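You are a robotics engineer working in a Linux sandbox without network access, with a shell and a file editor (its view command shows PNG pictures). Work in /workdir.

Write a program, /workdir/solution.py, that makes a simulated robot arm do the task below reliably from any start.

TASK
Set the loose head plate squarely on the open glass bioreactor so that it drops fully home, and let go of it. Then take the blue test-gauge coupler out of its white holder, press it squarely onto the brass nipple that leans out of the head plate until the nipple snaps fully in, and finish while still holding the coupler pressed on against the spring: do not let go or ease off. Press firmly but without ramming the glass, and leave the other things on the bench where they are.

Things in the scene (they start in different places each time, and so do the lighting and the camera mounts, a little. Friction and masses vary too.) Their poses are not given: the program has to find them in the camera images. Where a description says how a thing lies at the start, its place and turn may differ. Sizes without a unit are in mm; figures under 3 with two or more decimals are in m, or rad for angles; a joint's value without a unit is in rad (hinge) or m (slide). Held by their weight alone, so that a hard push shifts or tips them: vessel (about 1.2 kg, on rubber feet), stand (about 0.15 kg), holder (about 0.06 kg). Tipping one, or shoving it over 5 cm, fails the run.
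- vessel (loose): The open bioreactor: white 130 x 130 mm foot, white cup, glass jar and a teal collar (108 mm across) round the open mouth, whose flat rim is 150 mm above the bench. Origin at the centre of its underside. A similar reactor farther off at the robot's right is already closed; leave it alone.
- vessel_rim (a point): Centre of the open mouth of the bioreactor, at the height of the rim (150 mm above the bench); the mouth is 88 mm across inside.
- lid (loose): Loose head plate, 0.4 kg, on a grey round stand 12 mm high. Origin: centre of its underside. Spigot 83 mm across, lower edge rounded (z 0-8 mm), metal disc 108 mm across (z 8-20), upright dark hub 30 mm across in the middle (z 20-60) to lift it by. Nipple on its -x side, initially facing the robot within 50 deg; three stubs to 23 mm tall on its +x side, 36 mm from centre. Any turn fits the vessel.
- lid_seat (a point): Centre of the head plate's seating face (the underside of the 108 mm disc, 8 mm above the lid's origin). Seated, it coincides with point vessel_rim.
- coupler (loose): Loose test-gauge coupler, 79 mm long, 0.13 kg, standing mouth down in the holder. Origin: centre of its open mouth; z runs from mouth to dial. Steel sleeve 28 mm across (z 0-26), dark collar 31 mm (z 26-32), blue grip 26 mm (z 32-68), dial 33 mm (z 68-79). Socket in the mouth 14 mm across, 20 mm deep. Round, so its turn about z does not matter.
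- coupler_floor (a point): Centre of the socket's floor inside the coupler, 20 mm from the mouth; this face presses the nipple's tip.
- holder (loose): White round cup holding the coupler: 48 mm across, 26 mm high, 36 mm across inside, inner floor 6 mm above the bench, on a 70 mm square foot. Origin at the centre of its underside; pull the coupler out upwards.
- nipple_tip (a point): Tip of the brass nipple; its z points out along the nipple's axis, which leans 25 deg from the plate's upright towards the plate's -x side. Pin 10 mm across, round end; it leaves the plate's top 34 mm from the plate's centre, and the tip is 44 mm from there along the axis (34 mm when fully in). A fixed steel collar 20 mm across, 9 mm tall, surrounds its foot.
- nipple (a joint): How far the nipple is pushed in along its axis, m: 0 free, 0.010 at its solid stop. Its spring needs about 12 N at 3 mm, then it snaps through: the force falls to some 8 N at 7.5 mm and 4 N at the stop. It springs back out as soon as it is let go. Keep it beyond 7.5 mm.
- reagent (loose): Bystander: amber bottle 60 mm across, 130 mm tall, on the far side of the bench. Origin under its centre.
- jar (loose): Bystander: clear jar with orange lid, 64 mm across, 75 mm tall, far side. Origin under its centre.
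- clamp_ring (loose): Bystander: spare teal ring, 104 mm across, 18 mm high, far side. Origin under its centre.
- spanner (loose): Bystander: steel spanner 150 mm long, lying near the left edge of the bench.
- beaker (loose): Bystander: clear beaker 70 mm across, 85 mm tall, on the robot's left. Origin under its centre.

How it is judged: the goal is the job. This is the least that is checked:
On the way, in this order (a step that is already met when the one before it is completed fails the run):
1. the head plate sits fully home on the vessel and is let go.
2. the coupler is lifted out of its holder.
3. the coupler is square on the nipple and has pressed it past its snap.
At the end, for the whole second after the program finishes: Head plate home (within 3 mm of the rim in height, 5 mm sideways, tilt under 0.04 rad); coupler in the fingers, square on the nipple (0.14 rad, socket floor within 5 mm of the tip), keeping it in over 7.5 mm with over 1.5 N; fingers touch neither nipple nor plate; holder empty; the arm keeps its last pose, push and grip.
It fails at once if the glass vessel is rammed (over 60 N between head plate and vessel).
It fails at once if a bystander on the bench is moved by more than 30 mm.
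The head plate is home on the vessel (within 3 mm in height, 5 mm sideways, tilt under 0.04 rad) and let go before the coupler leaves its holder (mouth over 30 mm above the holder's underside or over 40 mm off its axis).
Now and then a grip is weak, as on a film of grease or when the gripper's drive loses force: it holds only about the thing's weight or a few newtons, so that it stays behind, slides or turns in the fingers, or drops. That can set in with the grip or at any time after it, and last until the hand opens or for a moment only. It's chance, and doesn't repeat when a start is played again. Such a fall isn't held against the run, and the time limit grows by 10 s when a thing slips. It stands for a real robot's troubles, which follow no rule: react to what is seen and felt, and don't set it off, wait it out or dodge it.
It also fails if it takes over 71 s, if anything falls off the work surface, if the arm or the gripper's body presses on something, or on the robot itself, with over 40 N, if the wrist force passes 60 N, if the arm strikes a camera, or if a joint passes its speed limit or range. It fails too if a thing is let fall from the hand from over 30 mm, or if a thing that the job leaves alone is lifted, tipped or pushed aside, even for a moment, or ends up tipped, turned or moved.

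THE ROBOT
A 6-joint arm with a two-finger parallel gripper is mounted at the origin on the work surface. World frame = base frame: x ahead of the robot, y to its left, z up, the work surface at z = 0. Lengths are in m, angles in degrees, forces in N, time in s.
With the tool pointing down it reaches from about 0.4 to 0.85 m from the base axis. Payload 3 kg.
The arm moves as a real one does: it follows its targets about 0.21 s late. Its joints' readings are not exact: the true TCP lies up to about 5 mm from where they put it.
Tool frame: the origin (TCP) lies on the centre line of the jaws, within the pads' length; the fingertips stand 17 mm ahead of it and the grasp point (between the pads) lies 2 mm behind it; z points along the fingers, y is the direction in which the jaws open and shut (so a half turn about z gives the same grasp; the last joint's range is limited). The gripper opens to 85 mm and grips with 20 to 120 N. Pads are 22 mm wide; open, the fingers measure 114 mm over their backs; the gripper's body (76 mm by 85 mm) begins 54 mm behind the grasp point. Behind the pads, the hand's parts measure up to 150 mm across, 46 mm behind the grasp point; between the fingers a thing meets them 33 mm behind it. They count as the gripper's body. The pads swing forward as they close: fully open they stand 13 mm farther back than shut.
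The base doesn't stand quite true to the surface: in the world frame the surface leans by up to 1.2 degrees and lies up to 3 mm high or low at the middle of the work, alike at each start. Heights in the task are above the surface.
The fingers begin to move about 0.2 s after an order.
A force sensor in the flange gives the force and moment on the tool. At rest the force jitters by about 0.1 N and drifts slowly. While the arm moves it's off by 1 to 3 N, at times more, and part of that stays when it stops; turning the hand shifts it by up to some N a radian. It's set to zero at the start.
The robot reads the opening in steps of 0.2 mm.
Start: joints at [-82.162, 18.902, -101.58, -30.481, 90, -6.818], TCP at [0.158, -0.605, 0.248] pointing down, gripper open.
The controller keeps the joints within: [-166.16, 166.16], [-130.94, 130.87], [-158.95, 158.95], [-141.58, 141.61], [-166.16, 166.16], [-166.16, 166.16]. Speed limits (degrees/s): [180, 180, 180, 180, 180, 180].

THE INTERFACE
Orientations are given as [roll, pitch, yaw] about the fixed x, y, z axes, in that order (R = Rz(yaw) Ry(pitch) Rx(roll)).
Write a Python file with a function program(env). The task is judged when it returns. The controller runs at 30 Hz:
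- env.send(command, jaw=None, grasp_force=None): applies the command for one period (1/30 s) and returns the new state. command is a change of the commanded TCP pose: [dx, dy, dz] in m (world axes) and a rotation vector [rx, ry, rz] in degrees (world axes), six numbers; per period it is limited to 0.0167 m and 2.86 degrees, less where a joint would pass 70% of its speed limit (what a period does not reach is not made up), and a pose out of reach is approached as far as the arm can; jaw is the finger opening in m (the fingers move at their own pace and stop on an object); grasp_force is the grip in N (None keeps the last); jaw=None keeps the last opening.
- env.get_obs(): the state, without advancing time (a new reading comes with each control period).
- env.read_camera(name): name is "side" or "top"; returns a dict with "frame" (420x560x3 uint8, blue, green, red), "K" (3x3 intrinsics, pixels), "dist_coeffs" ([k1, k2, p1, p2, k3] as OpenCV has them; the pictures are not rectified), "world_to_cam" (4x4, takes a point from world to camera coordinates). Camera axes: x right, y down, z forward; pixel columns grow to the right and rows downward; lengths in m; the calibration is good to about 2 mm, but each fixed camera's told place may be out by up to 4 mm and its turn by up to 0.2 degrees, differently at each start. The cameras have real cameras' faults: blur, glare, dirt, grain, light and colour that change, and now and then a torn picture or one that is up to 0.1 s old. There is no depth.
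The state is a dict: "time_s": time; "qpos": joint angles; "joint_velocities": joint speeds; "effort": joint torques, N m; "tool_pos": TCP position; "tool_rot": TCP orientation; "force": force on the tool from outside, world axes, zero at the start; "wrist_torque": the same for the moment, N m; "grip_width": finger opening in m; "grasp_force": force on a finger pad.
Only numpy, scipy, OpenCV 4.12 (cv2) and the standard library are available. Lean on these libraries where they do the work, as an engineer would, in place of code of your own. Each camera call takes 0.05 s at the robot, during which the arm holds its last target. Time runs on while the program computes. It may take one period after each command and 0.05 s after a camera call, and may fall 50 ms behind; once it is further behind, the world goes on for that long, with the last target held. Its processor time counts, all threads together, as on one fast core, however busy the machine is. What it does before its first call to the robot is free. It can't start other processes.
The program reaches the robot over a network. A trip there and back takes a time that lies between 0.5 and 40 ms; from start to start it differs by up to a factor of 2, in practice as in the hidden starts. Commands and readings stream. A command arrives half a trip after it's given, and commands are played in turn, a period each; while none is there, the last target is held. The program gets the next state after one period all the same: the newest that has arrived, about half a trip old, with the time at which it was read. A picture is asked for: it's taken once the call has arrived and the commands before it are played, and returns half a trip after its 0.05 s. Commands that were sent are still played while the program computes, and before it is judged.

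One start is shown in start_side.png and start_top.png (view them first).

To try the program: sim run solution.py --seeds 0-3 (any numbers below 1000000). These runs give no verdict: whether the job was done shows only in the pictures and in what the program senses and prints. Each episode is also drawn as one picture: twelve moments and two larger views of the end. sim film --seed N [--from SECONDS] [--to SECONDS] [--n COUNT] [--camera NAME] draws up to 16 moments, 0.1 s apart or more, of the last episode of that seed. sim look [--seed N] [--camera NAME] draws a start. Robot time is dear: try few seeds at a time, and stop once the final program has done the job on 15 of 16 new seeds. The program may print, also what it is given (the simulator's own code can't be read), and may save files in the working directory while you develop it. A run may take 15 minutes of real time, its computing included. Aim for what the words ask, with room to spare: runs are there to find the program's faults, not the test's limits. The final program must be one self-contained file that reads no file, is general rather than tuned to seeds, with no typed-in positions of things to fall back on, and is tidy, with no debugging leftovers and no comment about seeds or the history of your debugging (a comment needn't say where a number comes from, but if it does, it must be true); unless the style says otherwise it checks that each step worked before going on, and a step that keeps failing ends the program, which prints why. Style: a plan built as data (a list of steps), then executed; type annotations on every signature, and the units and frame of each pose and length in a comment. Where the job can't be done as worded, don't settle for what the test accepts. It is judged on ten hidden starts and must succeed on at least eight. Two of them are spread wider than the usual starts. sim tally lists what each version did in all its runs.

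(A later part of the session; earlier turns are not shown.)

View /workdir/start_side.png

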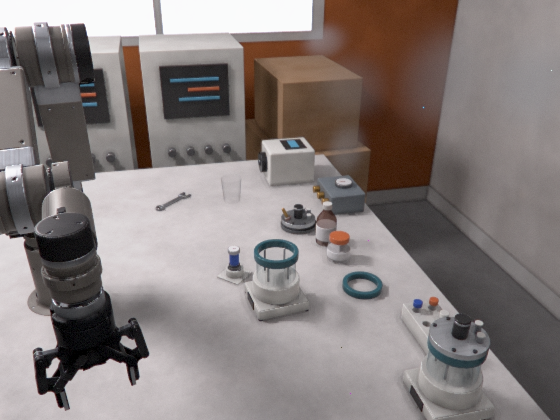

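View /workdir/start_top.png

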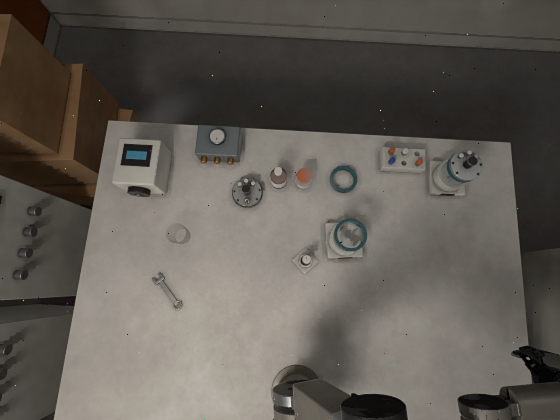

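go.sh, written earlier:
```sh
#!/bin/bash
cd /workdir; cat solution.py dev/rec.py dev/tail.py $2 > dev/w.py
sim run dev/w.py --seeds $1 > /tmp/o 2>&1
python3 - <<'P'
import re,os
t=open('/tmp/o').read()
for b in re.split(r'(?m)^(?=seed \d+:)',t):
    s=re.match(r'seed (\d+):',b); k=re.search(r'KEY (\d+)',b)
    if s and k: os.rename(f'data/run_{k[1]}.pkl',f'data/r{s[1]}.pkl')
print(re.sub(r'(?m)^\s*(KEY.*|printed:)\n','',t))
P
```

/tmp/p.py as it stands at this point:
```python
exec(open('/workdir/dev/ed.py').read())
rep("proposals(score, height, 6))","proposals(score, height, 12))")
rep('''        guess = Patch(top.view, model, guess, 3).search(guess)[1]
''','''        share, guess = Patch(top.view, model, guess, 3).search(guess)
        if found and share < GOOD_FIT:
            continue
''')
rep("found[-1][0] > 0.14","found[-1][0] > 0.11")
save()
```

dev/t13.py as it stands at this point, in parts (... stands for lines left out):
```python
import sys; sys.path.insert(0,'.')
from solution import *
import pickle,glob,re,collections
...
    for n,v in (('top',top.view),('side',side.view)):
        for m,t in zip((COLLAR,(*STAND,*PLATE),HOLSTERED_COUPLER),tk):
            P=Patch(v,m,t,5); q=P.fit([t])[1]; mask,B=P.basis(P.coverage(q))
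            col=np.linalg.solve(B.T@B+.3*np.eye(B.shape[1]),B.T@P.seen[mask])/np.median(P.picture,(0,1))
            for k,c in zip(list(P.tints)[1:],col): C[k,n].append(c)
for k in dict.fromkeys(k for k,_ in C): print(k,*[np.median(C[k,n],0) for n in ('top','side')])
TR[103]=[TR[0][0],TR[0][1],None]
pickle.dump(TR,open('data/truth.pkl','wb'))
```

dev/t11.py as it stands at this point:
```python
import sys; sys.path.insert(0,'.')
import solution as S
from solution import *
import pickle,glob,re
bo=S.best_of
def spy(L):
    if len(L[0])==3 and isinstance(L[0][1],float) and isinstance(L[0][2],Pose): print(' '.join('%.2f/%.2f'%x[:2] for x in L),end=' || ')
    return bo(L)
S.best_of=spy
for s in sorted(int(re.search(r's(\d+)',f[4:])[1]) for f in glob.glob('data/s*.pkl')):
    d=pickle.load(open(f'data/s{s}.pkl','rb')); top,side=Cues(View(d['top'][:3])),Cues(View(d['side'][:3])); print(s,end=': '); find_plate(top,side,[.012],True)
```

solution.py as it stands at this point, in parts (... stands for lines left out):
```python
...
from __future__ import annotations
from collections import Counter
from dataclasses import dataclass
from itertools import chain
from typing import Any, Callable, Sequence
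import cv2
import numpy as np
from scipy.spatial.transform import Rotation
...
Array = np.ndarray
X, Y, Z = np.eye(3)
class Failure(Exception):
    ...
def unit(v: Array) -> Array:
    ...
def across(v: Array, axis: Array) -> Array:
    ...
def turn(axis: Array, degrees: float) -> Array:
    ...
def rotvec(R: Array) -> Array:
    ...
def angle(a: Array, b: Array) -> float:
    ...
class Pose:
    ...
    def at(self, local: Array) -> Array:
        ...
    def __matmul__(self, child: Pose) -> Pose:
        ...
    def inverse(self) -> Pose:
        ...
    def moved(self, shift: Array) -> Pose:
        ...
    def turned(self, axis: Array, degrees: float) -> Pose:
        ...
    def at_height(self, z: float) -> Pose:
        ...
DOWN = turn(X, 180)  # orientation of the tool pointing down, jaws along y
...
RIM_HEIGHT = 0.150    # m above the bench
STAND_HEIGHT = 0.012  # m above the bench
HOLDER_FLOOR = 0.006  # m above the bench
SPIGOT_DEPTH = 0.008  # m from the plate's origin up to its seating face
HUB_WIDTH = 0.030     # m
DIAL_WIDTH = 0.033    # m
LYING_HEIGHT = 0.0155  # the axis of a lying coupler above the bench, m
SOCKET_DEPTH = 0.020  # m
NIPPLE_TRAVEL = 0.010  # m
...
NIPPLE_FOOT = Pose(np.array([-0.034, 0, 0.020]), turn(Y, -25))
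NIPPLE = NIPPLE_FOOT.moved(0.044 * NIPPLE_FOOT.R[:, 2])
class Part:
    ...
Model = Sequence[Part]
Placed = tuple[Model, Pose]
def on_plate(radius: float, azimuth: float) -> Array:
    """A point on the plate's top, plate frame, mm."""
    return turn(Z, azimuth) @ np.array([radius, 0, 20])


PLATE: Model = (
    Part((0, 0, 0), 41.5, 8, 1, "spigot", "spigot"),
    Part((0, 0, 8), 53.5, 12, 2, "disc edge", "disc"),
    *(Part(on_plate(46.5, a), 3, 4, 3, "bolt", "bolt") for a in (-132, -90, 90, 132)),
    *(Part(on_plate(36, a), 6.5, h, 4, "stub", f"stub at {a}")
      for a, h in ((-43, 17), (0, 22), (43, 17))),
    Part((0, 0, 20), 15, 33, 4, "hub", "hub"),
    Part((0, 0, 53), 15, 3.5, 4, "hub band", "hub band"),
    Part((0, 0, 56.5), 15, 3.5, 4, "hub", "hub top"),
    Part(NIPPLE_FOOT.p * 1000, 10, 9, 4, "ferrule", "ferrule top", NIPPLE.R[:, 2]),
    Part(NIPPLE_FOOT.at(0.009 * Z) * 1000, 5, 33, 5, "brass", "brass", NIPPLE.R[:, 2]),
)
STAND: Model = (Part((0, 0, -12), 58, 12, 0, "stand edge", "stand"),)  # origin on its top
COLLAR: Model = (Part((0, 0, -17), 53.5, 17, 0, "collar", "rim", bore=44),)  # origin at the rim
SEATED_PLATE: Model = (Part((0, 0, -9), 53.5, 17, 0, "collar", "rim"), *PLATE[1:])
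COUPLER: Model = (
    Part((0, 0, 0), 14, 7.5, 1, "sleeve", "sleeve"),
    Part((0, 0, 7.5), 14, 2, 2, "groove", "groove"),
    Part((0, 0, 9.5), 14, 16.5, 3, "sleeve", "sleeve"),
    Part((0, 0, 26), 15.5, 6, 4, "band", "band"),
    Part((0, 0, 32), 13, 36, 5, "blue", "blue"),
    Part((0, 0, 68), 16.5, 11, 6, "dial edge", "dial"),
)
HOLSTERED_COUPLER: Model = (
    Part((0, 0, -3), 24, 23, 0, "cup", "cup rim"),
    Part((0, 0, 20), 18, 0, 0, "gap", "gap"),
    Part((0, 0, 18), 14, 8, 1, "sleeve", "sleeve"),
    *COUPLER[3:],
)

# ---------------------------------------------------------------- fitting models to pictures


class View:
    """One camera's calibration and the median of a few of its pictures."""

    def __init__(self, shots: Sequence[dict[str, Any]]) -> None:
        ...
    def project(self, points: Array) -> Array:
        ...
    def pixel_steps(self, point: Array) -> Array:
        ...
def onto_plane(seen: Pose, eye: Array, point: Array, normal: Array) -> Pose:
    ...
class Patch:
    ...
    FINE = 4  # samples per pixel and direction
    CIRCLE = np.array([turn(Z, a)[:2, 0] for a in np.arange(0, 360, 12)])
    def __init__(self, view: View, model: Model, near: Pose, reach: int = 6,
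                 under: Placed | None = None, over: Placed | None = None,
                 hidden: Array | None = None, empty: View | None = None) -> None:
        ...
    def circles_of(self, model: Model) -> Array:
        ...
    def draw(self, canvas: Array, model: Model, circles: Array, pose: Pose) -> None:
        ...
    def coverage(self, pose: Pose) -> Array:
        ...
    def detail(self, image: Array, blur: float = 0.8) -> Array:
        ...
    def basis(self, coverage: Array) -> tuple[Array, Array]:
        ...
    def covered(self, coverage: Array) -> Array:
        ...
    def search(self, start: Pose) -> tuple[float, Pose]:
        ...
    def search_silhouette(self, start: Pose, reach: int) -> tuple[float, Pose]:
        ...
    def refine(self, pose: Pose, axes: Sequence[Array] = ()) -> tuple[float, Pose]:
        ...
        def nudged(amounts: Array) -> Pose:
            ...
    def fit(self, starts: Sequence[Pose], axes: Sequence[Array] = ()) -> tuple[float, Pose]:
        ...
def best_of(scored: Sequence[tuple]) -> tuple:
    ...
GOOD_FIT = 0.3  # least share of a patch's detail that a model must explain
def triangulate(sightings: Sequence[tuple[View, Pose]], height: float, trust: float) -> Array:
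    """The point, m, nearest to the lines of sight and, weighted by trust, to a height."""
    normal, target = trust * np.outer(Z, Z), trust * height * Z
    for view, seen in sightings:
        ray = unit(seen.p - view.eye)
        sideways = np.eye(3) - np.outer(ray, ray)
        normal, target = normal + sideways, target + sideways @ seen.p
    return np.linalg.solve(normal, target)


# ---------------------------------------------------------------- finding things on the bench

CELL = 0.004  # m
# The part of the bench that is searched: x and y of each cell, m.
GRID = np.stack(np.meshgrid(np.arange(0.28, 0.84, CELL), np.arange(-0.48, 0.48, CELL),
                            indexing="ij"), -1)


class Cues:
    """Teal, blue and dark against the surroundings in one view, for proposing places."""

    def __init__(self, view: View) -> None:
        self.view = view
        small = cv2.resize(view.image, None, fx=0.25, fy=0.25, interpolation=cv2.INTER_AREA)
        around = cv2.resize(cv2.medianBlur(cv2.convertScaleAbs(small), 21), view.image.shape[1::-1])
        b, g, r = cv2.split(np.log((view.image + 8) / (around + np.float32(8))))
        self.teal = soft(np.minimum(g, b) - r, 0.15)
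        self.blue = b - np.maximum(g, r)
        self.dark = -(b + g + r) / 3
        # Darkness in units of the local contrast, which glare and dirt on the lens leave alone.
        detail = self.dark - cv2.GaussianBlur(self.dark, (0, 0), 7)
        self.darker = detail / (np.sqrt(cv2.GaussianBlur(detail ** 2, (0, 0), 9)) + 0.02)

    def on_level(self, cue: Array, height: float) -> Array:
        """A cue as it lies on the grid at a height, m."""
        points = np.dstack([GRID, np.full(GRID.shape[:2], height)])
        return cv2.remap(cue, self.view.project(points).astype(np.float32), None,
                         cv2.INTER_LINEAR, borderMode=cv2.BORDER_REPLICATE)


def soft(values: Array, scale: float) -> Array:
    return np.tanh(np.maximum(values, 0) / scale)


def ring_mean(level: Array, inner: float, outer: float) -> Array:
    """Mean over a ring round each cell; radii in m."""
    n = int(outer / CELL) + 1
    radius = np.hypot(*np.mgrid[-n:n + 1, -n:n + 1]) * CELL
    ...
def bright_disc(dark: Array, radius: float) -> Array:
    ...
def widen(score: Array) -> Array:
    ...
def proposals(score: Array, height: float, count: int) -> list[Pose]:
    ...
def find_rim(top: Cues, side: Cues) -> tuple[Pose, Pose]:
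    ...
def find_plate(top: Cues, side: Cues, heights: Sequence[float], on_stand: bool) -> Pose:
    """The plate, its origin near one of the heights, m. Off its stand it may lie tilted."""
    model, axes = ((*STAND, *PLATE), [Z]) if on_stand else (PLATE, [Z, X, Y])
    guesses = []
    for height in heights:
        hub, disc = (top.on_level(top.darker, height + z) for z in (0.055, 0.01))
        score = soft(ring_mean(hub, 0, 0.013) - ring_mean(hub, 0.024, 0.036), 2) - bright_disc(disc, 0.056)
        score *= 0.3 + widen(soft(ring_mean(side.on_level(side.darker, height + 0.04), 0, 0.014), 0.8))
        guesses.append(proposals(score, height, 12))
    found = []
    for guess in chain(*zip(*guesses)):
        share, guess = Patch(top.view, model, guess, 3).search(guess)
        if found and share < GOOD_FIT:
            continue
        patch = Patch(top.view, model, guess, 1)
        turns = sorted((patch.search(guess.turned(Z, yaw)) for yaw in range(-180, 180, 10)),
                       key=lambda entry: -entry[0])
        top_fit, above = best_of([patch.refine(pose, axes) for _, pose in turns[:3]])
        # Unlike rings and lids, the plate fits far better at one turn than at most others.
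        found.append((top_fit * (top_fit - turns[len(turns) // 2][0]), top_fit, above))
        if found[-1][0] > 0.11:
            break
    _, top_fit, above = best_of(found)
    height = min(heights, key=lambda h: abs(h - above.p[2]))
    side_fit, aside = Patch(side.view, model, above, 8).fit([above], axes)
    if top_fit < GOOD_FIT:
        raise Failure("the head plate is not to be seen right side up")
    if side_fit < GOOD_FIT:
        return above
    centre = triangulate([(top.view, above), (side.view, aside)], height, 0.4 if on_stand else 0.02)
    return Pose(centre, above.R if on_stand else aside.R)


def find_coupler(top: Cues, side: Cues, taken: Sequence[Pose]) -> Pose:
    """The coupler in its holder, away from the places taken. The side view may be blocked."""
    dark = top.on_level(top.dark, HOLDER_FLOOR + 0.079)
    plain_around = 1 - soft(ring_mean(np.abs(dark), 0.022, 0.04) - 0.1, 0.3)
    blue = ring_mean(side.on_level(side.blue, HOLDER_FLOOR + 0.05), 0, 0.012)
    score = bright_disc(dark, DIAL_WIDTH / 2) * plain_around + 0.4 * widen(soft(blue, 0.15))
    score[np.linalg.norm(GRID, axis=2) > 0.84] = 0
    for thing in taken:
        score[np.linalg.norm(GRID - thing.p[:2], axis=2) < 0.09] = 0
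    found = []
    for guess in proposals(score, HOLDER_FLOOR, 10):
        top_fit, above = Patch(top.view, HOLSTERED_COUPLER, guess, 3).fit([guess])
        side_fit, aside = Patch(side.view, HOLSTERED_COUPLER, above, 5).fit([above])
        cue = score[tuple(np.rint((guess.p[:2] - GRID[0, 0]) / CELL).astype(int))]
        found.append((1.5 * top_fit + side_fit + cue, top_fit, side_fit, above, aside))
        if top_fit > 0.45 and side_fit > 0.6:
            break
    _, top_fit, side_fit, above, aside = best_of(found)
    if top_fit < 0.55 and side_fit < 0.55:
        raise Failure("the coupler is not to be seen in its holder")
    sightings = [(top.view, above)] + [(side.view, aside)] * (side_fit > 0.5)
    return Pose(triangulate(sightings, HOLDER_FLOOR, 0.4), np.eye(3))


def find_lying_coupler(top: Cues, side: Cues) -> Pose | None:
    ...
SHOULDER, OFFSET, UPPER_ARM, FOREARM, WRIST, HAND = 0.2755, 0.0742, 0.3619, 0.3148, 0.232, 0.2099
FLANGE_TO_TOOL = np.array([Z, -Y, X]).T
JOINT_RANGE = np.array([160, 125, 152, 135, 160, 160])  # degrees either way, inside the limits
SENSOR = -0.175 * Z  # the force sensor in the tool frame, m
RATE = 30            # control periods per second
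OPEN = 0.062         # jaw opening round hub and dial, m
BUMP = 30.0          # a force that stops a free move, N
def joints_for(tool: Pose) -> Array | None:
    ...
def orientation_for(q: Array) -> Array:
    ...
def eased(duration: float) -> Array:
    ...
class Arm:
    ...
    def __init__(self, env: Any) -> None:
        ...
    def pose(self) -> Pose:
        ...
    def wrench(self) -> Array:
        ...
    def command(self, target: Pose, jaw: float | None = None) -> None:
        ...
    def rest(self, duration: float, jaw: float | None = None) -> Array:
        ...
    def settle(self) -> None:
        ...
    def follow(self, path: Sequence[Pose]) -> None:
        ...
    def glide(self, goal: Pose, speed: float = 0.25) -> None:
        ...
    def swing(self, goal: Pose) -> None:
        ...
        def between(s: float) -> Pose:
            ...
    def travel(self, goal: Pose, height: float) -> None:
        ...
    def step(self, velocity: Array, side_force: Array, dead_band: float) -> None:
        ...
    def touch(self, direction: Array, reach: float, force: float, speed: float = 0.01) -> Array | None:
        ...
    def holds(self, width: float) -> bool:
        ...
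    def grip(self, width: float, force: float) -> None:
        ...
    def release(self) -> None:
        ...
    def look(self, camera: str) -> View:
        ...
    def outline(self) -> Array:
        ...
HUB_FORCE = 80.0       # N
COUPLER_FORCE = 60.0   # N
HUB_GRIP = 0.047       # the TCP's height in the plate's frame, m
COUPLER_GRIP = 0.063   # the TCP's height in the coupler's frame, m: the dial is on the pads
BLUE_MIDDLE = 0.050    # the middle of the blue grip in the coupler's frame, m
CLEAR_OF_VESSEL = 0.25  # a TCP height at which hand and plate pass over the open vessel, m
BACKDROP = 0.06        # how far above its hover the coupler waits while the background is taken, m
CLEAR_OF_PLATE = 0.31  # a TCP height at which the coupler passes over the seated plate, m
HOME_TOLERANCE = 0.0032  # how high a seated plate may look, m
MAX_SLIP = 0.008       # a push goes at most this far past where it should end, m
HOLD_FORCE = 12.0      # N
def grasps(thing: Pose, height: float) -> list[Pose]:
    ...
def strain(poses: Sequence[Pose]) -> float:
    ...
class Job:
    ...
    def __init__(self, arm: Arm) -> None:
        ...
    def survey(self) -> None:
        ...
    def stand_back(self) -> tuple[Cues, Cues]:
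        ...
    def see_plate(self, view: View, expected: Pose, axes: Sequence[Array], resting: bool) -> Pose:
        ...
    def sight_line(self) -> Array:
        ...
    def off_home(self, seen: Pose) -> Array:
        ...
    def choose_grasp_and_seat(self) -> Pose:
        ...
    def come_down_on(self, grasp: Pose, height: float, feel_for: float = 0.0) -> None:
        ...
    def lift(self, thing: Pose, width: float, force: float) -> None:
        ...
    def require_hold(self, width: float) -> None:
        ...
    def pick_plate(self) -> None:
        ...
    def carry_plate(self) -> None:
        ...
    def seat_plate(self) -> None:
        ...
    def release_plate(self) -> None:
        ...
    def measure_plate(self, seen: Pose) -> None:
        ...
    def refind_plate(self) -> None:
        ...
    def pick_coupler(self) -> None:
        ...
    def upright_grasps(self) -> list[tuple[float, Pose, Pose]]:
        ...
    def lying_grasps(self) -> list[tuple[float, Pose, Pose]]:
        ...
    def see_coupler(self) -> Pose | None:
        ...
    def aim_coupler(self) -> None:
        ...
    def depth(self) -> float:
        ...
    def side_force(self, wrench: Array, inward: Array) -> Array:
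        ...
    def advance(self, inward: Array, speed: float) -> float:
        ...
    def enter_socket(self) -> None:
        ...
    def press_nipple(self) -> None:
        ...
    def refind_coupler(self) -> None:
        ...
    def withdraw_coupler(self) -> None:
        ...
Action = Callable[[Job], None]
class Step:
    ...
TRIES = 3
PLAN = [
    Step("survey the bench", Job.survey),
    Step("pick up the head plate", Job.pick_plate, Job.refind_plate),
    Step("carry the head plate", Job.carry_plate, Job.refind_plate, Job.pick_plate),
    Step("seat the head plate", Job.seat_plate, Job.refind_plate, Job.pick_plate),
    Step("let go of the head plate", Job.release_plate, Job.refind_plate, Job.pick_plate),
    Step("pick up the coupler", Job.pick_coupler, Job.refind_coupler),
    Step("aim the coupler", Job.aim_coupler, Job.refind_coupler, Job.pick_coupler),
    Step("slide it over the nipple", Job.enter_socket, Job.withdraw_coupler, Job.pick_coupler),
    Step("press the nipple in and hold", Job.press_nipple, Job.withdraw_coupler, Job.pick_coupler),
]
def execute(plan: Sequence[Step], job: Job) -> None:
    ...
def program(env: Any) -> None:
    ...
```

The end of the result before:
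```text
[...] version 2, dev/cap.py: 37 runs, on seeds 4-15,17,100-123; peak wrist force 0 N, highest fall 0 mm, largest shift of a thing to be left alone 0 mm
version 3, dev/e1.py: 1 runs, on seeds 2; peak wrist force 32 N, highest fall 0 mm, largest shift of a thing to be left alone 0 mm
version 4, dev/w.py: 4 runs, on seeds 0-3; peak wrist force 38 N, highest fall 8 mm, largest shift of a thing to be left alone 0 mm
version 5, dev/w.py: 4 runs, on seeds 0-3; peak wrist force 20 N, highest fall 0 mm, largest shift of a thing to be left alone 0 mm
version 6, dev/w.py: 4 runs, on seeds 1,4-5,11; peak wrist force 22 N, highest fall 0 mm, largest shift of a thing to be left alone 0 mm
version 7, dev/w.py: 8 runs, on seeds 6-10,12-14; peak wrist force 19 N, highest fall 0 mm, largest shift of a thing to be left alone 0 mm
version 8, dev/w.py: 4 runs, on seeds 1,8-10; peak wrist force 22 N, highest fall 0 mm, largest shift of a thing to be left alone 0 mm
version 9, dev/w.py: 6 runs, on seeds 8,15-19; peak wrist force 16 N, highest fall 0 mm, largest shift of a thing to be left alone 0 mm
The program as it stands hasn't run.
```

```bash
cd /workdir && cp solution.py dev/v10.py && cat > /tmp/p.py <<'E'
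exec(open('/workdir/dev/ed.py').read())
rep('''    *COUPLER[3:],
)
''','''    *COUPLER[3:],
)
# Rough brightness of faces against the bench (blue, green, red); the others count as 0.
TONES = {
    "stand edge": -0.25, "stand": -0.5, "disc edge": -0.1, "hub": -0.35, "hub band": -0.35,
    "hub top": -0.4, "cup": -0.15, "gap": -0.45, "sleeve": -0.45, "band": -0.6,
    "blue": (-0.35, -0.6, -0.65), "dial edge": -0.35, "dial": 0.15,
}
''')
between('''        # Darkness in units of the local contrast''','''    def on_level''','''        # Detail in units of the local contrast, which glare and dirt on the lens leave alone.
        detail = view.image - cv2.GaussianBlur(view.image, (0, 0), 4)
        self.detail = detail / (np.sqrt(cv2.GaussianBlur((detail ** 2).mean(2), (0, 0), 6)) + 2)[..., None]

''')
rep('''

def soft(values''','''
    def likeness(self, model: Model, height: float) -> Array:
        """How much the picture looks like a round model at a height, m, on each cell: -1 to 1."""
        points = np.dstack([GRID, np.full(GRID.shape[:2], height)])
        score = np.zeros(GRID.shape[:2], np.float32)
        for tile in TILES:
            middle = Pose(points[tile].mean((0, 1)), np.eye(3))
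            patch = Patch(self.view, model, middle, 0)
            tones = np.float32([np.broadcast_to(TONES.get(name, 0), 3) for name in patch.tints][1:])
            drawn = cv2.GaussianBlur(patch.coverage(middle) @ tones, (0, 0), 0.8)
            template = drawn - cv2.GaussianBlur(drawn, (0, 0), 4)
            corners = patch.corner + self.view.project(points[tile]) - self.view.project(middle.p)
            low, high = np.floor(corners.min((0, 1))), np.ceil(corners.max((0, 1)))
            size = (high - low).astype(int) + template.shape[1::-1]
            picture = cv2.getRectSubPix(self.detail, size.tolist(), (low + (size - 1) / 2).tolist())
            match = cv2.matchTemplate(picture, template, cv2.TM_CCORR_NORMED)
            score[tile] = cv2.remap(cv2.dilate(match, np.ones((3, 3))), np.float32(corners - low), None, cv2.INTER_LINEAR)
        return score


def soft(values''')
rep('''                            indexing="ij"), -1)
''','''                            indexing="ij"), -1)
# Parts of the grid within which a thing looks about the same.
TILES = [np.s_[i:i + 35, j:j + 40] for i in range(0, GRID.shape[0], 35) for j in range(0, GRID.shape[1], 40)]
''')
between('''        hub, disc = (top.on_level(top.darker''','''        guesses.append(proposals''','''        score = top.likeness(ROUND_PLATE, height) + widen(side.likeness(ROUND_PLATE, height))
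''')
rep('''COLLAR: Model''','''ROUND_PLATE: Model = (*STAND, *(part for part in PLATE if not any(part.foot[:2])))
COLLAR: Model''')
between('''    dark = top.on_level(top.dark, HOLDER_FLOOR''','''    score[np.linalg.norm(GRID, axis=2)''','''    score = (top.likeness(HOLSTERED_COUPLER, HOLDER_FLOOR)
             + widen(side.likeness(HOLSTERED_COUPLER, HOLDER_FLOOR)))
''')
save()
E
python3 /tmp/p.py && cat > dev/t11.py <<'E'
import sys; sys.path.insert(0,'.')
from solution import *
import pickle,time,glob,re
from multiprocessing import Pool
TR=pickle.load(open('data/truth.pkl','rb'))
def rank(sc,p):
    P=proposals(sc,0,30); d=[np.linalg.norm(q.p[:2]-p[:2]) for q in P]; i=int(np.argmin(d))
    v=lambda q:sc[tuple(np.rint((q.p[:2]-GRID[0,0])/CELL).astype(int))]
    return '%2d(%2.0f %.2f/%.2f)'%(i,d[i]*1e3,v(P[i]),v(P[0 if i else 1]))
def one(s):
    d=pickle.load(open(f'data/s{s}.pkl','rb')); top,side=Cues(View(d['top'][:3])),Cues(View(d['side'][:3])); o=f'{s:3}'
    t=time.process_time()
    for m,h,k in ((ROUND_PLATE,.012,1),(HOLSTERED_COUPLER,.006,2)):
        a,b=top.likeness(m,h),side.likeness(m,h); p=TR[s][k][0]
        o+=' | '+' '.join(rank(x,p) for x in (a,b,a+widen(b)))
    return o+' %.2f'%(time.process_time()-t)
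for o in Pool(4).map(one,sorted(TR)): print(o)
E
OMP_NUM_THREADS=1 python3 dev/t11.py
```

```text
multiprocessing.pool.RemoteTraceback: 
"""
Traceback (most recent call last):
  File "/workdir/dev/t11.py", line 14, in one
    a,b=top.likeness(m,h),side.likeness(m,h); p=TR[s][k][0]
                                                ~~~~~~~~^^^
TypeError: 'NoneType' object is not subscriptable
"""

The above exception was the direct cause of the following exception:

Traceback (most recent call last):
  File "/workdir/dev/t11.py", line 17, in <module>
    for o in Pool(4).map(one,sorted(TR)): print(o)
             ~~~~~~~~~~~^^^^^^^^^^^^^^^^
TypeError: 'NoneType' object is not subscriptable
```

```bash
cd /workdir && sed -i 's/p=TR\[s\]\[k\]\[0\]/p=TR[s][k][0] if TR[s] and TR[s][k] else np.zeros(3)/' dev/t11.py && OMP_NUM_THREADS=1 python3 dev/t11.py
```

```text
  0 |  2( 2 0.61/0.61)  0(11 0.59/0.59)  0( 2 1.20/0.75) |  9( 0 0.44/0.52)  0( 6 0.72/0.72)  0( 4 1.16/0.76) 0.32
  1 |  2( 0 0.54/0.54)  2(16 0.58/0.58)  0( 4 1.10/0.70) |  2( 2 0.59/0.59)  3( 9 0.52/0.52)  0( 5 1.11/0.82) 0.30
  2 |  1( 0 0.58/0.58)  0( 0 0.60/0.60)  0( 4 1.18/0.74) |  0( 4 0.48/0.43)  0( 4 0.65/0.48)  0( 2 1.13/0.68) 0.30
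  3 |  0( 2 0.59/0.59)  1( 8 0.51/0.51)  0( 5 1.08/0.75) | 19( 4 0.36/0.47)  0( 7 0.69/0.69)  0( 4 1.05/0.80) 0.34
  4 |  3( 1 0.65/0.65)  0(14 0.58/0.40)  0( 7 1.22/0.72) |  0( 3 0.48/0.47)  0(12 0.68/0.37)  0( 5 1.16/0.70) 0.32
  5 |  0( 5 0.53/0.41)  0( 8 0.67/0.42)  0( 5 1.21/0.81) |  3( 1 0.54/0.54) 14( 1 0.30/0.40)  0( 3 0.84/0.67) 0.32
  6 |  1( 3 0.65/0.65)  0( 9 0.57/0.37)  0( 3 1.22/0.64) |  1( 0 0.68/0.68)  2( 4 0.67/0.67)  0( 0 1.34/0.73) 0.33
  7 |  1( 1 0.62/0.62)  0( 8 0.58/0.58)  0( 5 1.19/0.82) |  0( 3 0.57/0.55)  0( 2 0.66/0.47)  0( 3 1.22/0.83) 0.33
  8 |  1( 1 0.58/0.58)  0( 8 0.54/0.54)  0( 1 1.12/0.75) |  0( 3 0.58/0.58)  0( 7 0.70/0.70)  0( 4 1.27/0.62) 0.32
  9 |  0( 1 0.62/0.62)  0( 5 0.57/0.57)  0( 4 1.18/0.62) |  2( 2 0.64/0.64)  0( 9 0.70/0.41)  0( 2 1.32/0.63) 0.32
 10 |  1( 4 0.60/0.60)  0( 1 0.59/0.59)  0( 4 1.19/0.72) |  0( 2 0.54/0.54)  0( 4 0.69/0.37)  0( 2 1.22/0.69) 0.31
 11 |  0( 2 0.63/0.39)  3( 2 0.63/0.63)  0( 5 1.26/0.80) |  3( 3 0.54/0.54)  2( 3 0.60/0.60)  0( 7 1.14/0.67) 0.31
 12 |  0( 1 0.60/0.60)  0( 3 0.57/0.42)  0( 1 1.16/0.79) |  8( 1 0.43/0.49)  1( 6 0.71/0.71)  0( 6 1.14/0.71) 0.30
 13 |  2( 2 0.62/0.62)  1( 4 0.67/0.67)  0( 4 1.28/0.76) |  3( 2 0.48/0.48)  0( 9 0.70/0.70)  0( 4 1.15/0.75) 0.32
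 14 |  0( 2 0.61/0.61)  1( 8 0.51/0.51)  0( 4 1.09/0.81) |  1(122 0.45/0.46)  0(11 0.70/0.47)  0( 3 1.01/0.74) 0.31
 15 |  1( 1 0.58/0.58)  2(11 0.56/0.56)  0( 1 1.09/0.76) |  1( 4 0.64/0.64)  2( 4 0.69/0.69)  0( 0 1.32/0.68) 0.30
 17 |  2( 5 0.56/0.56)  0(15 0.57/0.40)  0( 1 0.99/0.75) |  1( 1 0.52/0.52)  1( 7 0.59/0.59)  0( 3 1.11/0.71) 0.31
100 |  0( 2 0.58/0.58)  5( 3 0.59/0.59)  0( 3 1.17/0.66) |  0( 2 0.65/0.65)  0( 2 0.73/0.37)  0( 2 1.39/0.66) 0.31
101 |  1( 1 0.63/0.63)  1(12 0.54/0.54)  0( 1 1.13/0.80) |  2( 2 0.65/0.65)  0( 6 0.70/0.44)  0( 2 1.33/0.66) 0.30
102 |  0( 4 0.69/0.47)  0( 8 0.44/0.44)  0( 1 1.10/0.75) |  3( 2 0.53/0.53)  1(13 0.70/0.70)  0( 6 1.19/0.79) 0.29
103 |  8(108 0.29/0.63)  1(93 0.42/0.51)  1(100 0.71/1.13) |  1(475 0.56/0.56)  0(472 0.71/0.42) 20(407 0.50/1.26) 0.29
104 |  0( 2 0.61/0.61)  3( 5 0.65/0.65)  0( 2 1.25/0.79) | 10( 2 0.43/0.48)  1( 7 0.74/0.74)  0( 3 1.17/0.77) 0.33
105 |  1( 2 0.64/0.64)  0(15 0.57/0.47)  0( 2 1.17/0.84) |  1( 2 0.55/0.55)  2(16 0.65/0.65)  0( 2 1.16/0.84) 0.32
106 |  0( 0 0.59/0.59)  0( 9 0.62/0.41)  0( 0 1.20/0.79) |  0( 4 0.69/0.50)  0( 8 0.72/0.72)  0( 1 1.40/0.83) 0.32
107 |  0( 3 0.59/0.59)  1( 9 0.53/0.53)  0( 5 1.11/0.63) |  3( 1 0.70/0.70)  1( 8 0.60/0.60)  0( 1 1.29/0.77) 0.30
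108 |  2( 2 0.65/0.65)  0( 2 0.59/0.59)  0( 2 1.24/0.82) |  0( 6 0.62/0.55)  0( 1 0.68/0.68)  0( 5 1.30/0.90) 0.32
109 |  0( 1 0.63/0.63)  0( 9 0.63/0.41)  0( 1 1.26/0.75) |  1( 5 0.65/0.65)  0( 5 0.69/0.69)  0( 5 1.34/0.70) 0.33
110 |  2( 9 0.65/0.65)  0( 9 0.61/0.44)  0( 2 1.24/0.74) |  1( 4 0.61/0.61)  0( 9 0.76/0.40)  0( 1 1.37/0.68) 0.30
111 |  0( 2 0.59/0.52)  4( 2 0.44/0.47)  0( 2 1.03/0.83) |  2( 0 0.58/0.58)  3( 0 0.68/0.68)  0( 4 1.26/0.70) 0.31
112 |  1( 4 0.52/0.52)  0( 8 0.57/0.57)  0( 9 1.08/0.78) | 16( 5 0.42/0.48)  0( 7 0.70/0.42)  0( 5 1.12/0.71) 0.31
113 |  9(16 0.33/0.55) 16( 5 0.35/0.59)  2(18 0.66/1.14) |  0( 7 0.57/0.47)  0( 9 0.69/0.37)  0( 3 1.24/0.70) 0.31
114 |  0( 4 0.61/0.33)  1( 3 0.54/0.54)  0( 3 1.15/0.79) |  5( 7 0.50/0.53)  0( 2 0.67/0.41)  0( 3 1.17/0.79) 0.32
115 |  0( 4 0.55/0.55)  4(10 0.51/0.51)  0( 4 1.04/0.75) |  5( 0 0.49/0.50)  3(12 0.54/0.54)  0( 4 1.02/0.77) 0.31
116 |  1( 4 0.64/0.64)  1( 7 0.61/0.61)  0( 4 1.24/0.76) |  0( 3 0.60/0.60)  0( 6 0.75/0.42)  0( 5 1.34/0.86) 0.33
117 |  1( 5 0.57/0.57)  0( 5 0.48/0.48)  0( 5 1.04/0.77) |  5( 3 0.48/0.54)  1( 4 0.65/0.65)  0( 1 1.13/0.92) 0.29
118 |  0( 2 0.57/0.44)  1( 3 0.63/0.63)  0( 3 1.19/0.75) |  0( 3 0.63/0.63)  0( 3 0.71/0.71)  0( 4 1.34/0.74) 0.29
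119 |  1( 2 0.66/0.66)  0( 4 0.65/0.45)  0( 2 1.31/0.77) |  1( 2 0.63/0.63)  0( 7 0.45/0.41)  0( 4 1.08/0.71) 0.32
120 |  1( 2 0.62/0.62)  4(11 0.68/0.68)  0( 2 1.30/0.65) |  0( 1 0.52/0.44)  0( 9 0.71/0.40)  0( 1 1.21/0.71) 0.32
121 |  1( 2 0.54/0.54)  3( 2 0.56/0.56)  0( 2 1.11/0.75) |  0( 2 0.59/0.59)  0( 2 0.45/0.45)  0( 5 1.04/0.74) 0.32
122 |  0( 4 0.63/0.39)  0(10 0.69/0.69)  0( 4 1.32/0.78) |  0(11 0.63/0.46)  0( 7 0.72/0.40)  0( 7 1.35/0.77) 0.32
123 |  0( 2 0.60/0.60)  0( 9 0.57/0.51)  0( 2 1.17/0.77) |  2( 2 0.51/0.51)  0( 6 0.69/0.69)  0( 2 1.20/0.73) 0.33
```

```bash
cd /workdir && sed -i 's/cv2.remap(cv2.dilate(match, np.ones((3, 3))), np.float32(corners - low), None, cv2.INTER_LINEAR)/cv2.remap(match, np.float32(corners - low), None, cv2.INTER_LINEAR)/' solution.py && OMP_NUM_THREADS=1 python3 dev/t10.py; python3 -c "
import pickle;print(pickle.load(open('data/truth.pkl','rb'))[113])"
```

View /tmp/z.png

```text
0 [655. 152. 148.] [ 625. -234.    8.] -54 [421.  44.   3.] 0.54
1 [ 464. -169.  142.] [592. 228.   7.] 13 [446.  37.   6.] 0.75
2 [629. 190. 151.] [ 628. -256.   12.] -33 [510.   4.   5.] 0.50
3 [619. 114. 146.] [ 609. -270.    8.] 15 [431.  -1.   2.] 0.54
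4 [ 524. -281.  143.] [605. 209.   9.] -21 [427.  88.   2.] 0.51
5 [ 406. -148.  147.] [531. 229.  13.] -12 [456.  49.   6.] 0.77
6 [511. 288. 149.] [ 699. -135.   12.] 21 [544. -36.   5.] 0.55
7 [589. 279. 149.] [ 584. -145.   10.] -33 [417. -49.   4.] 0.50
8 [553. 300. 146.] [ 603. -196.    8.] -27 [427. -89.   1.] 0.50
9 [627. 240. 150.] [ 651. -240.   10.] -57 [502. -33.   4.] 0.57
10 [ 475. -338.  146.] [528. 205.  13.] -16 [479.  -2.   5.] 0.54
11 [ 416. -280.  146.] [630. 287.  14.] -7 [456.  23.   5.] 0.68
12 [564. 337. 149.] [ 621. -161.    9.] 25 [449.  76.   3.] 0.49
13 [ 636. -104.  146.] [522. 308.   9.] 46 [496.  10.   1.] 0.56
14 [582. 119. 145.] [ 502. -157.    6.] -28 [414.  62.   0.] 0.84
15 [473. 338. 146.] [ 477. -240.    6.] 23 [576. 112.   3.] 0.50
17 [563. 220. 147.] [ 425. -297.    5.] -16 [484.  51.   2.] 0.53
100 [ 635. -217.  146.] [602. 329.  10.] -6 [436. -94.   2.] 0.54
101 [501. 259. 146.] [ 551. -265.    7.] -8 [570. -58.   2.] 0.59
102 [503. 266. 143.] [ 488. -325.    3.] -39 [443.  37.  -1.] 0.78
103 [590. 241. 151.] [ 514. -353.    8.] 34 [445. 171.   6.] 0.54
104 [ 546. -304.  144.] [550. 356.  10.] 10 [435.   2.   3.] 0.54
105 [657. 179. 146.] [ 584. -182.    5.] 46 [486.  -4.  -0.] 0.51
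106 [594. 230. 146.] [ 608. -244.    8.] -49 [555. -68.   2.] 0.55
107 [ 679. -198.  146.] [569. 220.   9.] -34 [515. -48.   2.] 0.51
108 [587. 153. 151.] [ 566. -373.   10.] 19 [496. -91.   6.] 0.50
109 [ 490. -329.  149.] [596. 235.  15.] -5 [547.  23.   8.] 0.58
110 [610. 344. 146.] [ 638. -284.    9.] -36 [528.  41.   3.] 0.57
111 [597. 281. 154.] [ 606. -349.   13.] 2 [512. -28.   8.] 0.57
112 [ 497. -221.  143.] [584. 288.   8.] 38 [468.   6.   1.] 0.52
113 [ 586. -261.  145.] [502. 278.  10.] 21 [ 442. -145.    1.] 0.56
114 [550. 152. 152.] [ 469. -194.   12.] -49 [434.  14.   7.] 0.51
115 [ 594. -218.  144.] [564. 194.   8.] -27 [540.  48.   1.] 0.82 | side coupler 7mm 0deg
116 [595. 296. 150.] [ 495. -242.    8.] -56 [587.  28.   5.] 0.57
117 [553. 167. 147.] [ 643. -180.    8.] 0 [543. -69.   2.] 0.52
118 [ 518. -260.  146.] [631. 254.  11.] 4 [427. -93.   3.] 0.53
119 [ 504. -286.  145.] [569. 269.  12.] 20 [504. -78.   6.] 0.67
120 [ 666. -153.  145.] [644. 210.   9.] 11 [432. -87.   0.] 0.52
121 [ 495. -256.  148.] [637. 109.  14.] 27 [487. -58.   6.] 0.80
122 [ 546. -344.  145.] [539. 194.   9.] -3 [ 537. -123.    7.] 0.52
123 [544. 118. 147.] [ 478. -223.    7.] -29 [475. -71.   4.] 0.56
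[(array([ 0.58635387, -0.26138052,  0.14547612]), array([[1., 0., 0.],
       [0., 1., 0.],
       [0., 0., 1.]])), (array([ 0.71694838, -0.11015304,  0.0124245 ]), array([[ 0.97082124,  0.23980432,  0.        ],
       [-0.23980432,  0.97082124,  0.        ],
       [ 0.        ,  0.        ,  1.        ]])), (array([ 0.44201173, -0.14524437,  0.00145122]), array([[1., 0., 0.],
       [0., 1., 0.],
       [0., 0., 1.]]))]
```

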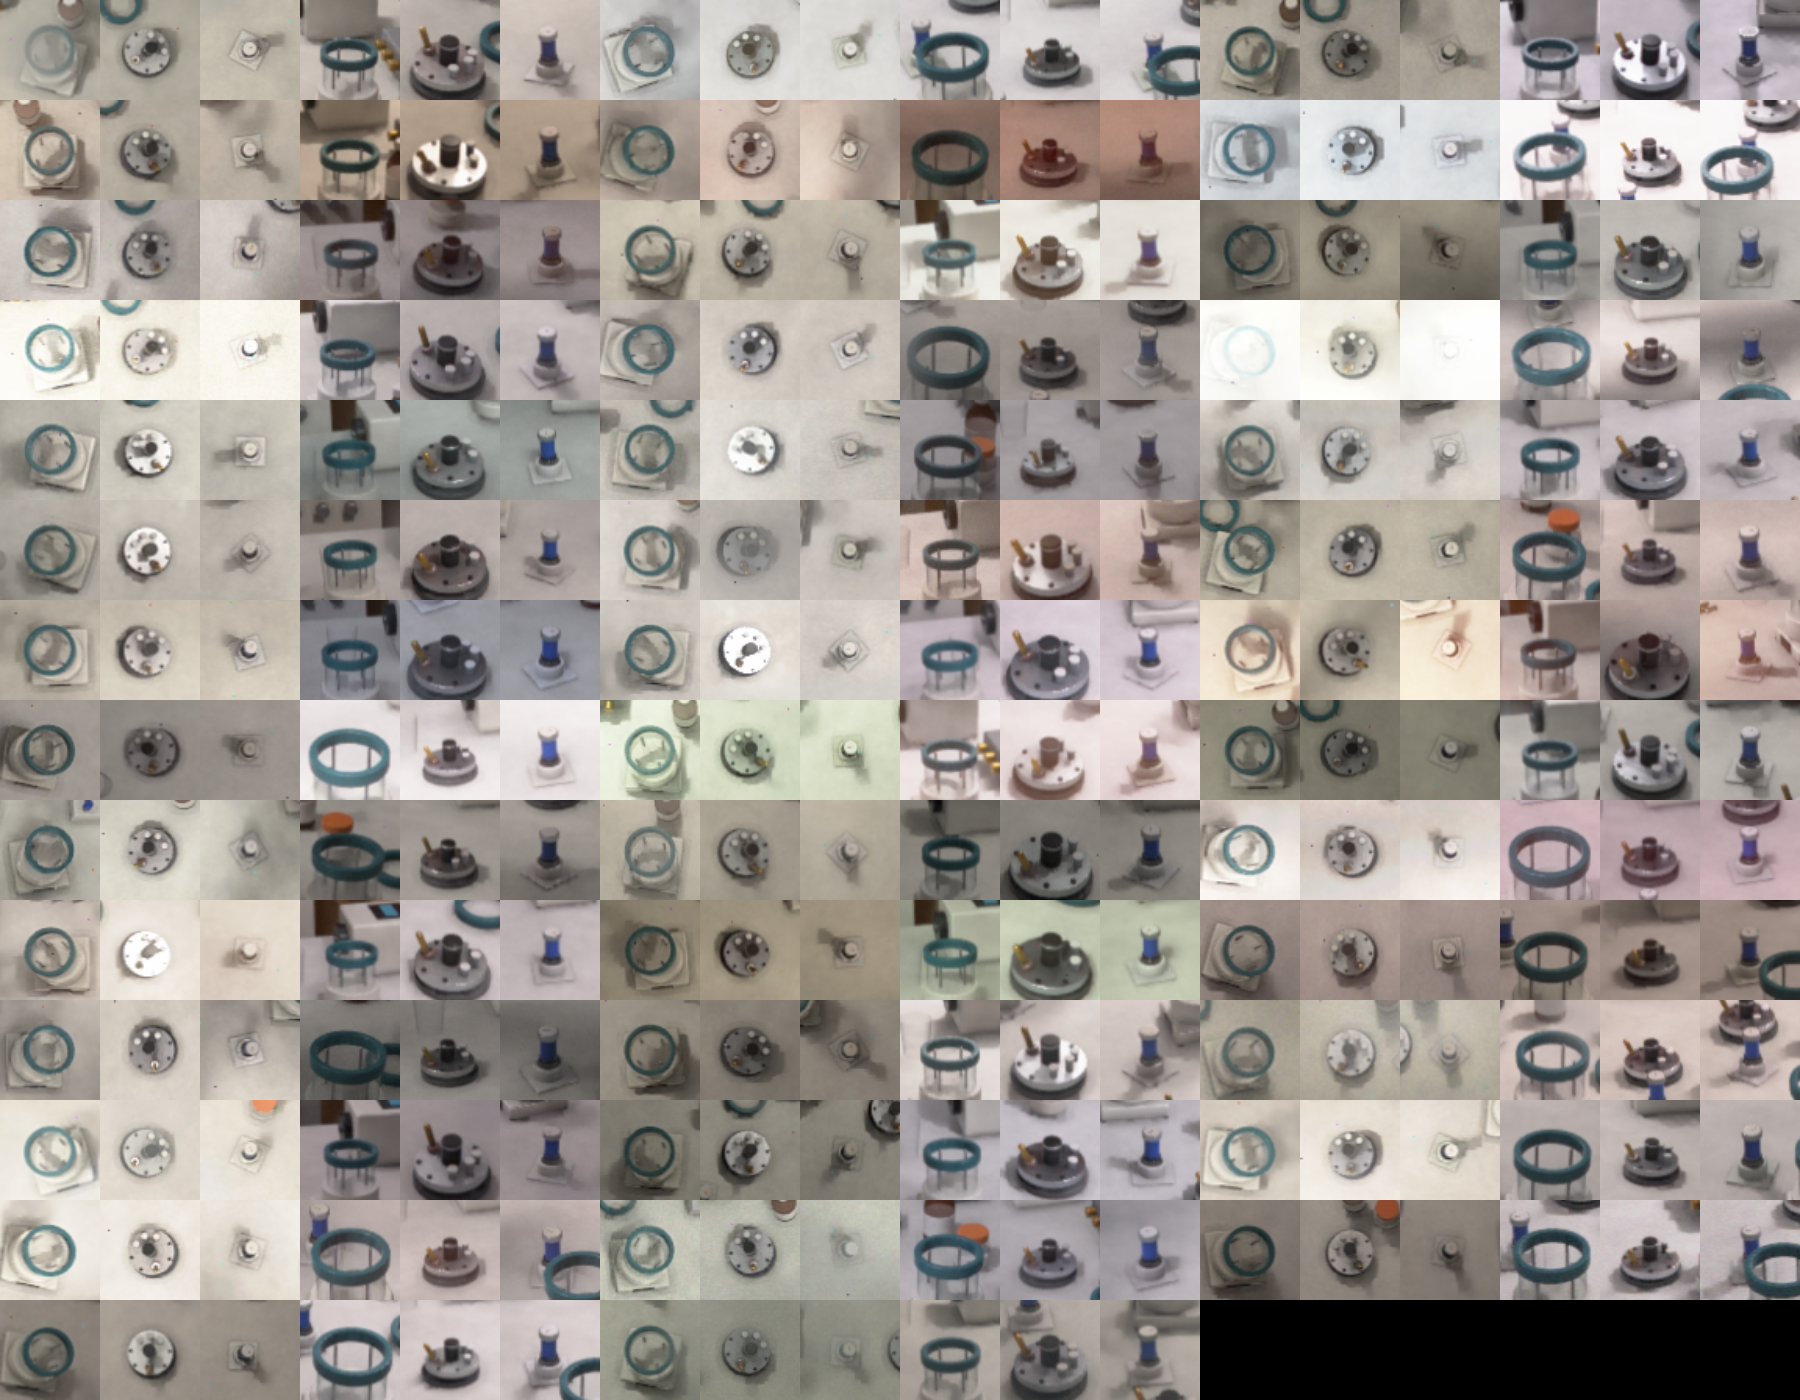

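```bash
cd /workdir && cat > dev/inject.py <<'E'

# ---- fault injection: open the jaws for a moment, DELAY periods into the first travel of step WHERE
_inj={'armed':False,'done':False,'n':0}
_send=Rec.send
def _send2(s,c,jaw=None,grasp_force=None):
    if _inj['armed']:
        _inj['n']+=1
        if DELAY<=_inj['n']<DELAY+12: jaw=0.06
        if _inj['n']==DELAY: print('%.1f DROP at'%_t(),np.array(s.env.get_obs()['tool_pos'])*1e3)
        if _inj['n']==DELAY+12: jaw=0.0; _inj['armed']=False
    return _send(s,c,jaw,grasp_force)
Rec.send=_send2
def _mk(step):
    def act(j):
        print('%5.1f > %s'%(_t(),step.name))
        if step.action.__name__==WHERE and not _inj['done']:
            _inj['done']=True
            if DELAY is None: raise Failure('injected')
            _inj['armed']=True
        step.action(j)
    return act
_acts={s.action:_mk(s) for s in PLAN}
PLAN=[Step(s.name,_acts[s.action],s.remedy,_acts.get(s.resume)) for s in PLAN]
_trace(Job,'refind_plate',lambda j,r:'%s %s'%(j.plate.p*1e3,rotvec(j.plate.R)))
_trace(Job,'refind_coupler',lambda j,r:'%s axis %s'%(j.coupler.p*1e3,j.coupler.R[:,2]*10))
E
cat > dev/inj.sh <<'E'
#!/bin/bash
cd /workdir; (echo "WHERE='$2'; DELAY=$3"; cat dev/inject.py) > /tmp/extra.py; bash dev/go.sh $1 /tmp/extra.py
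E
bash dev/inj.sh 20 carry_plate 35; bash dev/inj.sh 21 aim_coupler 35
```

```text
seed 20: stopped at 31.17 s: the arm or the gripper's body pressed on something with over 40 N (gripper body on vessel_c19) (31.17 s, 2.39 s of it while the program computed)
  peaks (forces smoothed over 0.04 s; joint_speed as a share of its limit): {'wrist_N': 50.8, 'joint_speed': 0.29}
      0.0 > survey the bench
      0.9 > pick up the head plate
      0.9 choose_grasp_and_seat rim [495.8 218.6 145.4] plate [ 467.8 -304.8    7.3] [  0.    0.  -20.7] seat -20
      7.3 > carry the head plate
    8.4 DROP at [ 467.9 -304.2  246.3]
    Could not carry the head plate: it slipped from the fingers.
     14.9 > pick up the head plate
     14.9 choose_grasp_and_seat rim [495.8 218.7 145.5] plate [ 455.  -248.9  148.7] [  2.9   5.5 -76.3] seat -20
    Could not pick up the head plate: the fingers did not close on it.
     26.3 > pick up the head plate
     26.3 choose_grasp_and_seat rim [495.7 218.5 145.5] plate [493.5 227.6  31.2] [ 3.9 23.4 94.5] seat 170
seed 20 drawn, picture: /workdir/pics/film_73_20.png
1 run

seed 21: ran (35.18 s, 1.35 s of it while the program computed)
  peaks (forces smoothed over 0.04 s; joint_speed as a share of its limit): {'wrist_N': 12.58, 'joint_speed': 0.35}
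      0.0 > survey the bench
      0.8 > pick up the head plate
      0.8 choose_grasp_and_seat rim [574.8 331.  144.8] plate [ 688.2 -138.2    6.6] [ 0.   0.  26.3] seat -10
      8.4 > carry the head plate
     12.0 see_plate fit 0.61 off [-1.6  0.3 49.3] rot [0.2 0.4 1.6]
     12.7 > seat the head plate
     14.0 touch [-1.8 -1.9 11.9] [ 7.4 43.9  6.4] at [576.6 331.4 194.8]
     14.2 see_plate fit 0.56 off [-0.5  0.1 12.4] rot [0.1 0.3 1.7]
     17.6 touch [-2.2 -1.7 12.3] [29.4 40.9  9.6] at [576.5 325.9 186.8]
     17.8 see_plate fit 0.69 off [ 0.3 -0.1  1.9] rot [0.2 0.3 1.6]
     17.8 > let go of the head plate
     19.7 see_plate fit 0.65 off [ 1.1 -0.1  1. ] rot [-0.8 -0.8 -0. ]
     19.7 > pick up the coupler
     26.6 > aim the coupler
    27.7 DROP at [ 522.4 -144.5  288. ]
    Could not aim the coupler: it slipped from the fingers.
    Giving up: the coupler is not to be seen in its holder.
seed 21 drawn, picture: /workdir/pics/film_74_21.png
1 run
```

View /workdir/pics/film_73_20.png

View /workdir/pics/film_74_21.png

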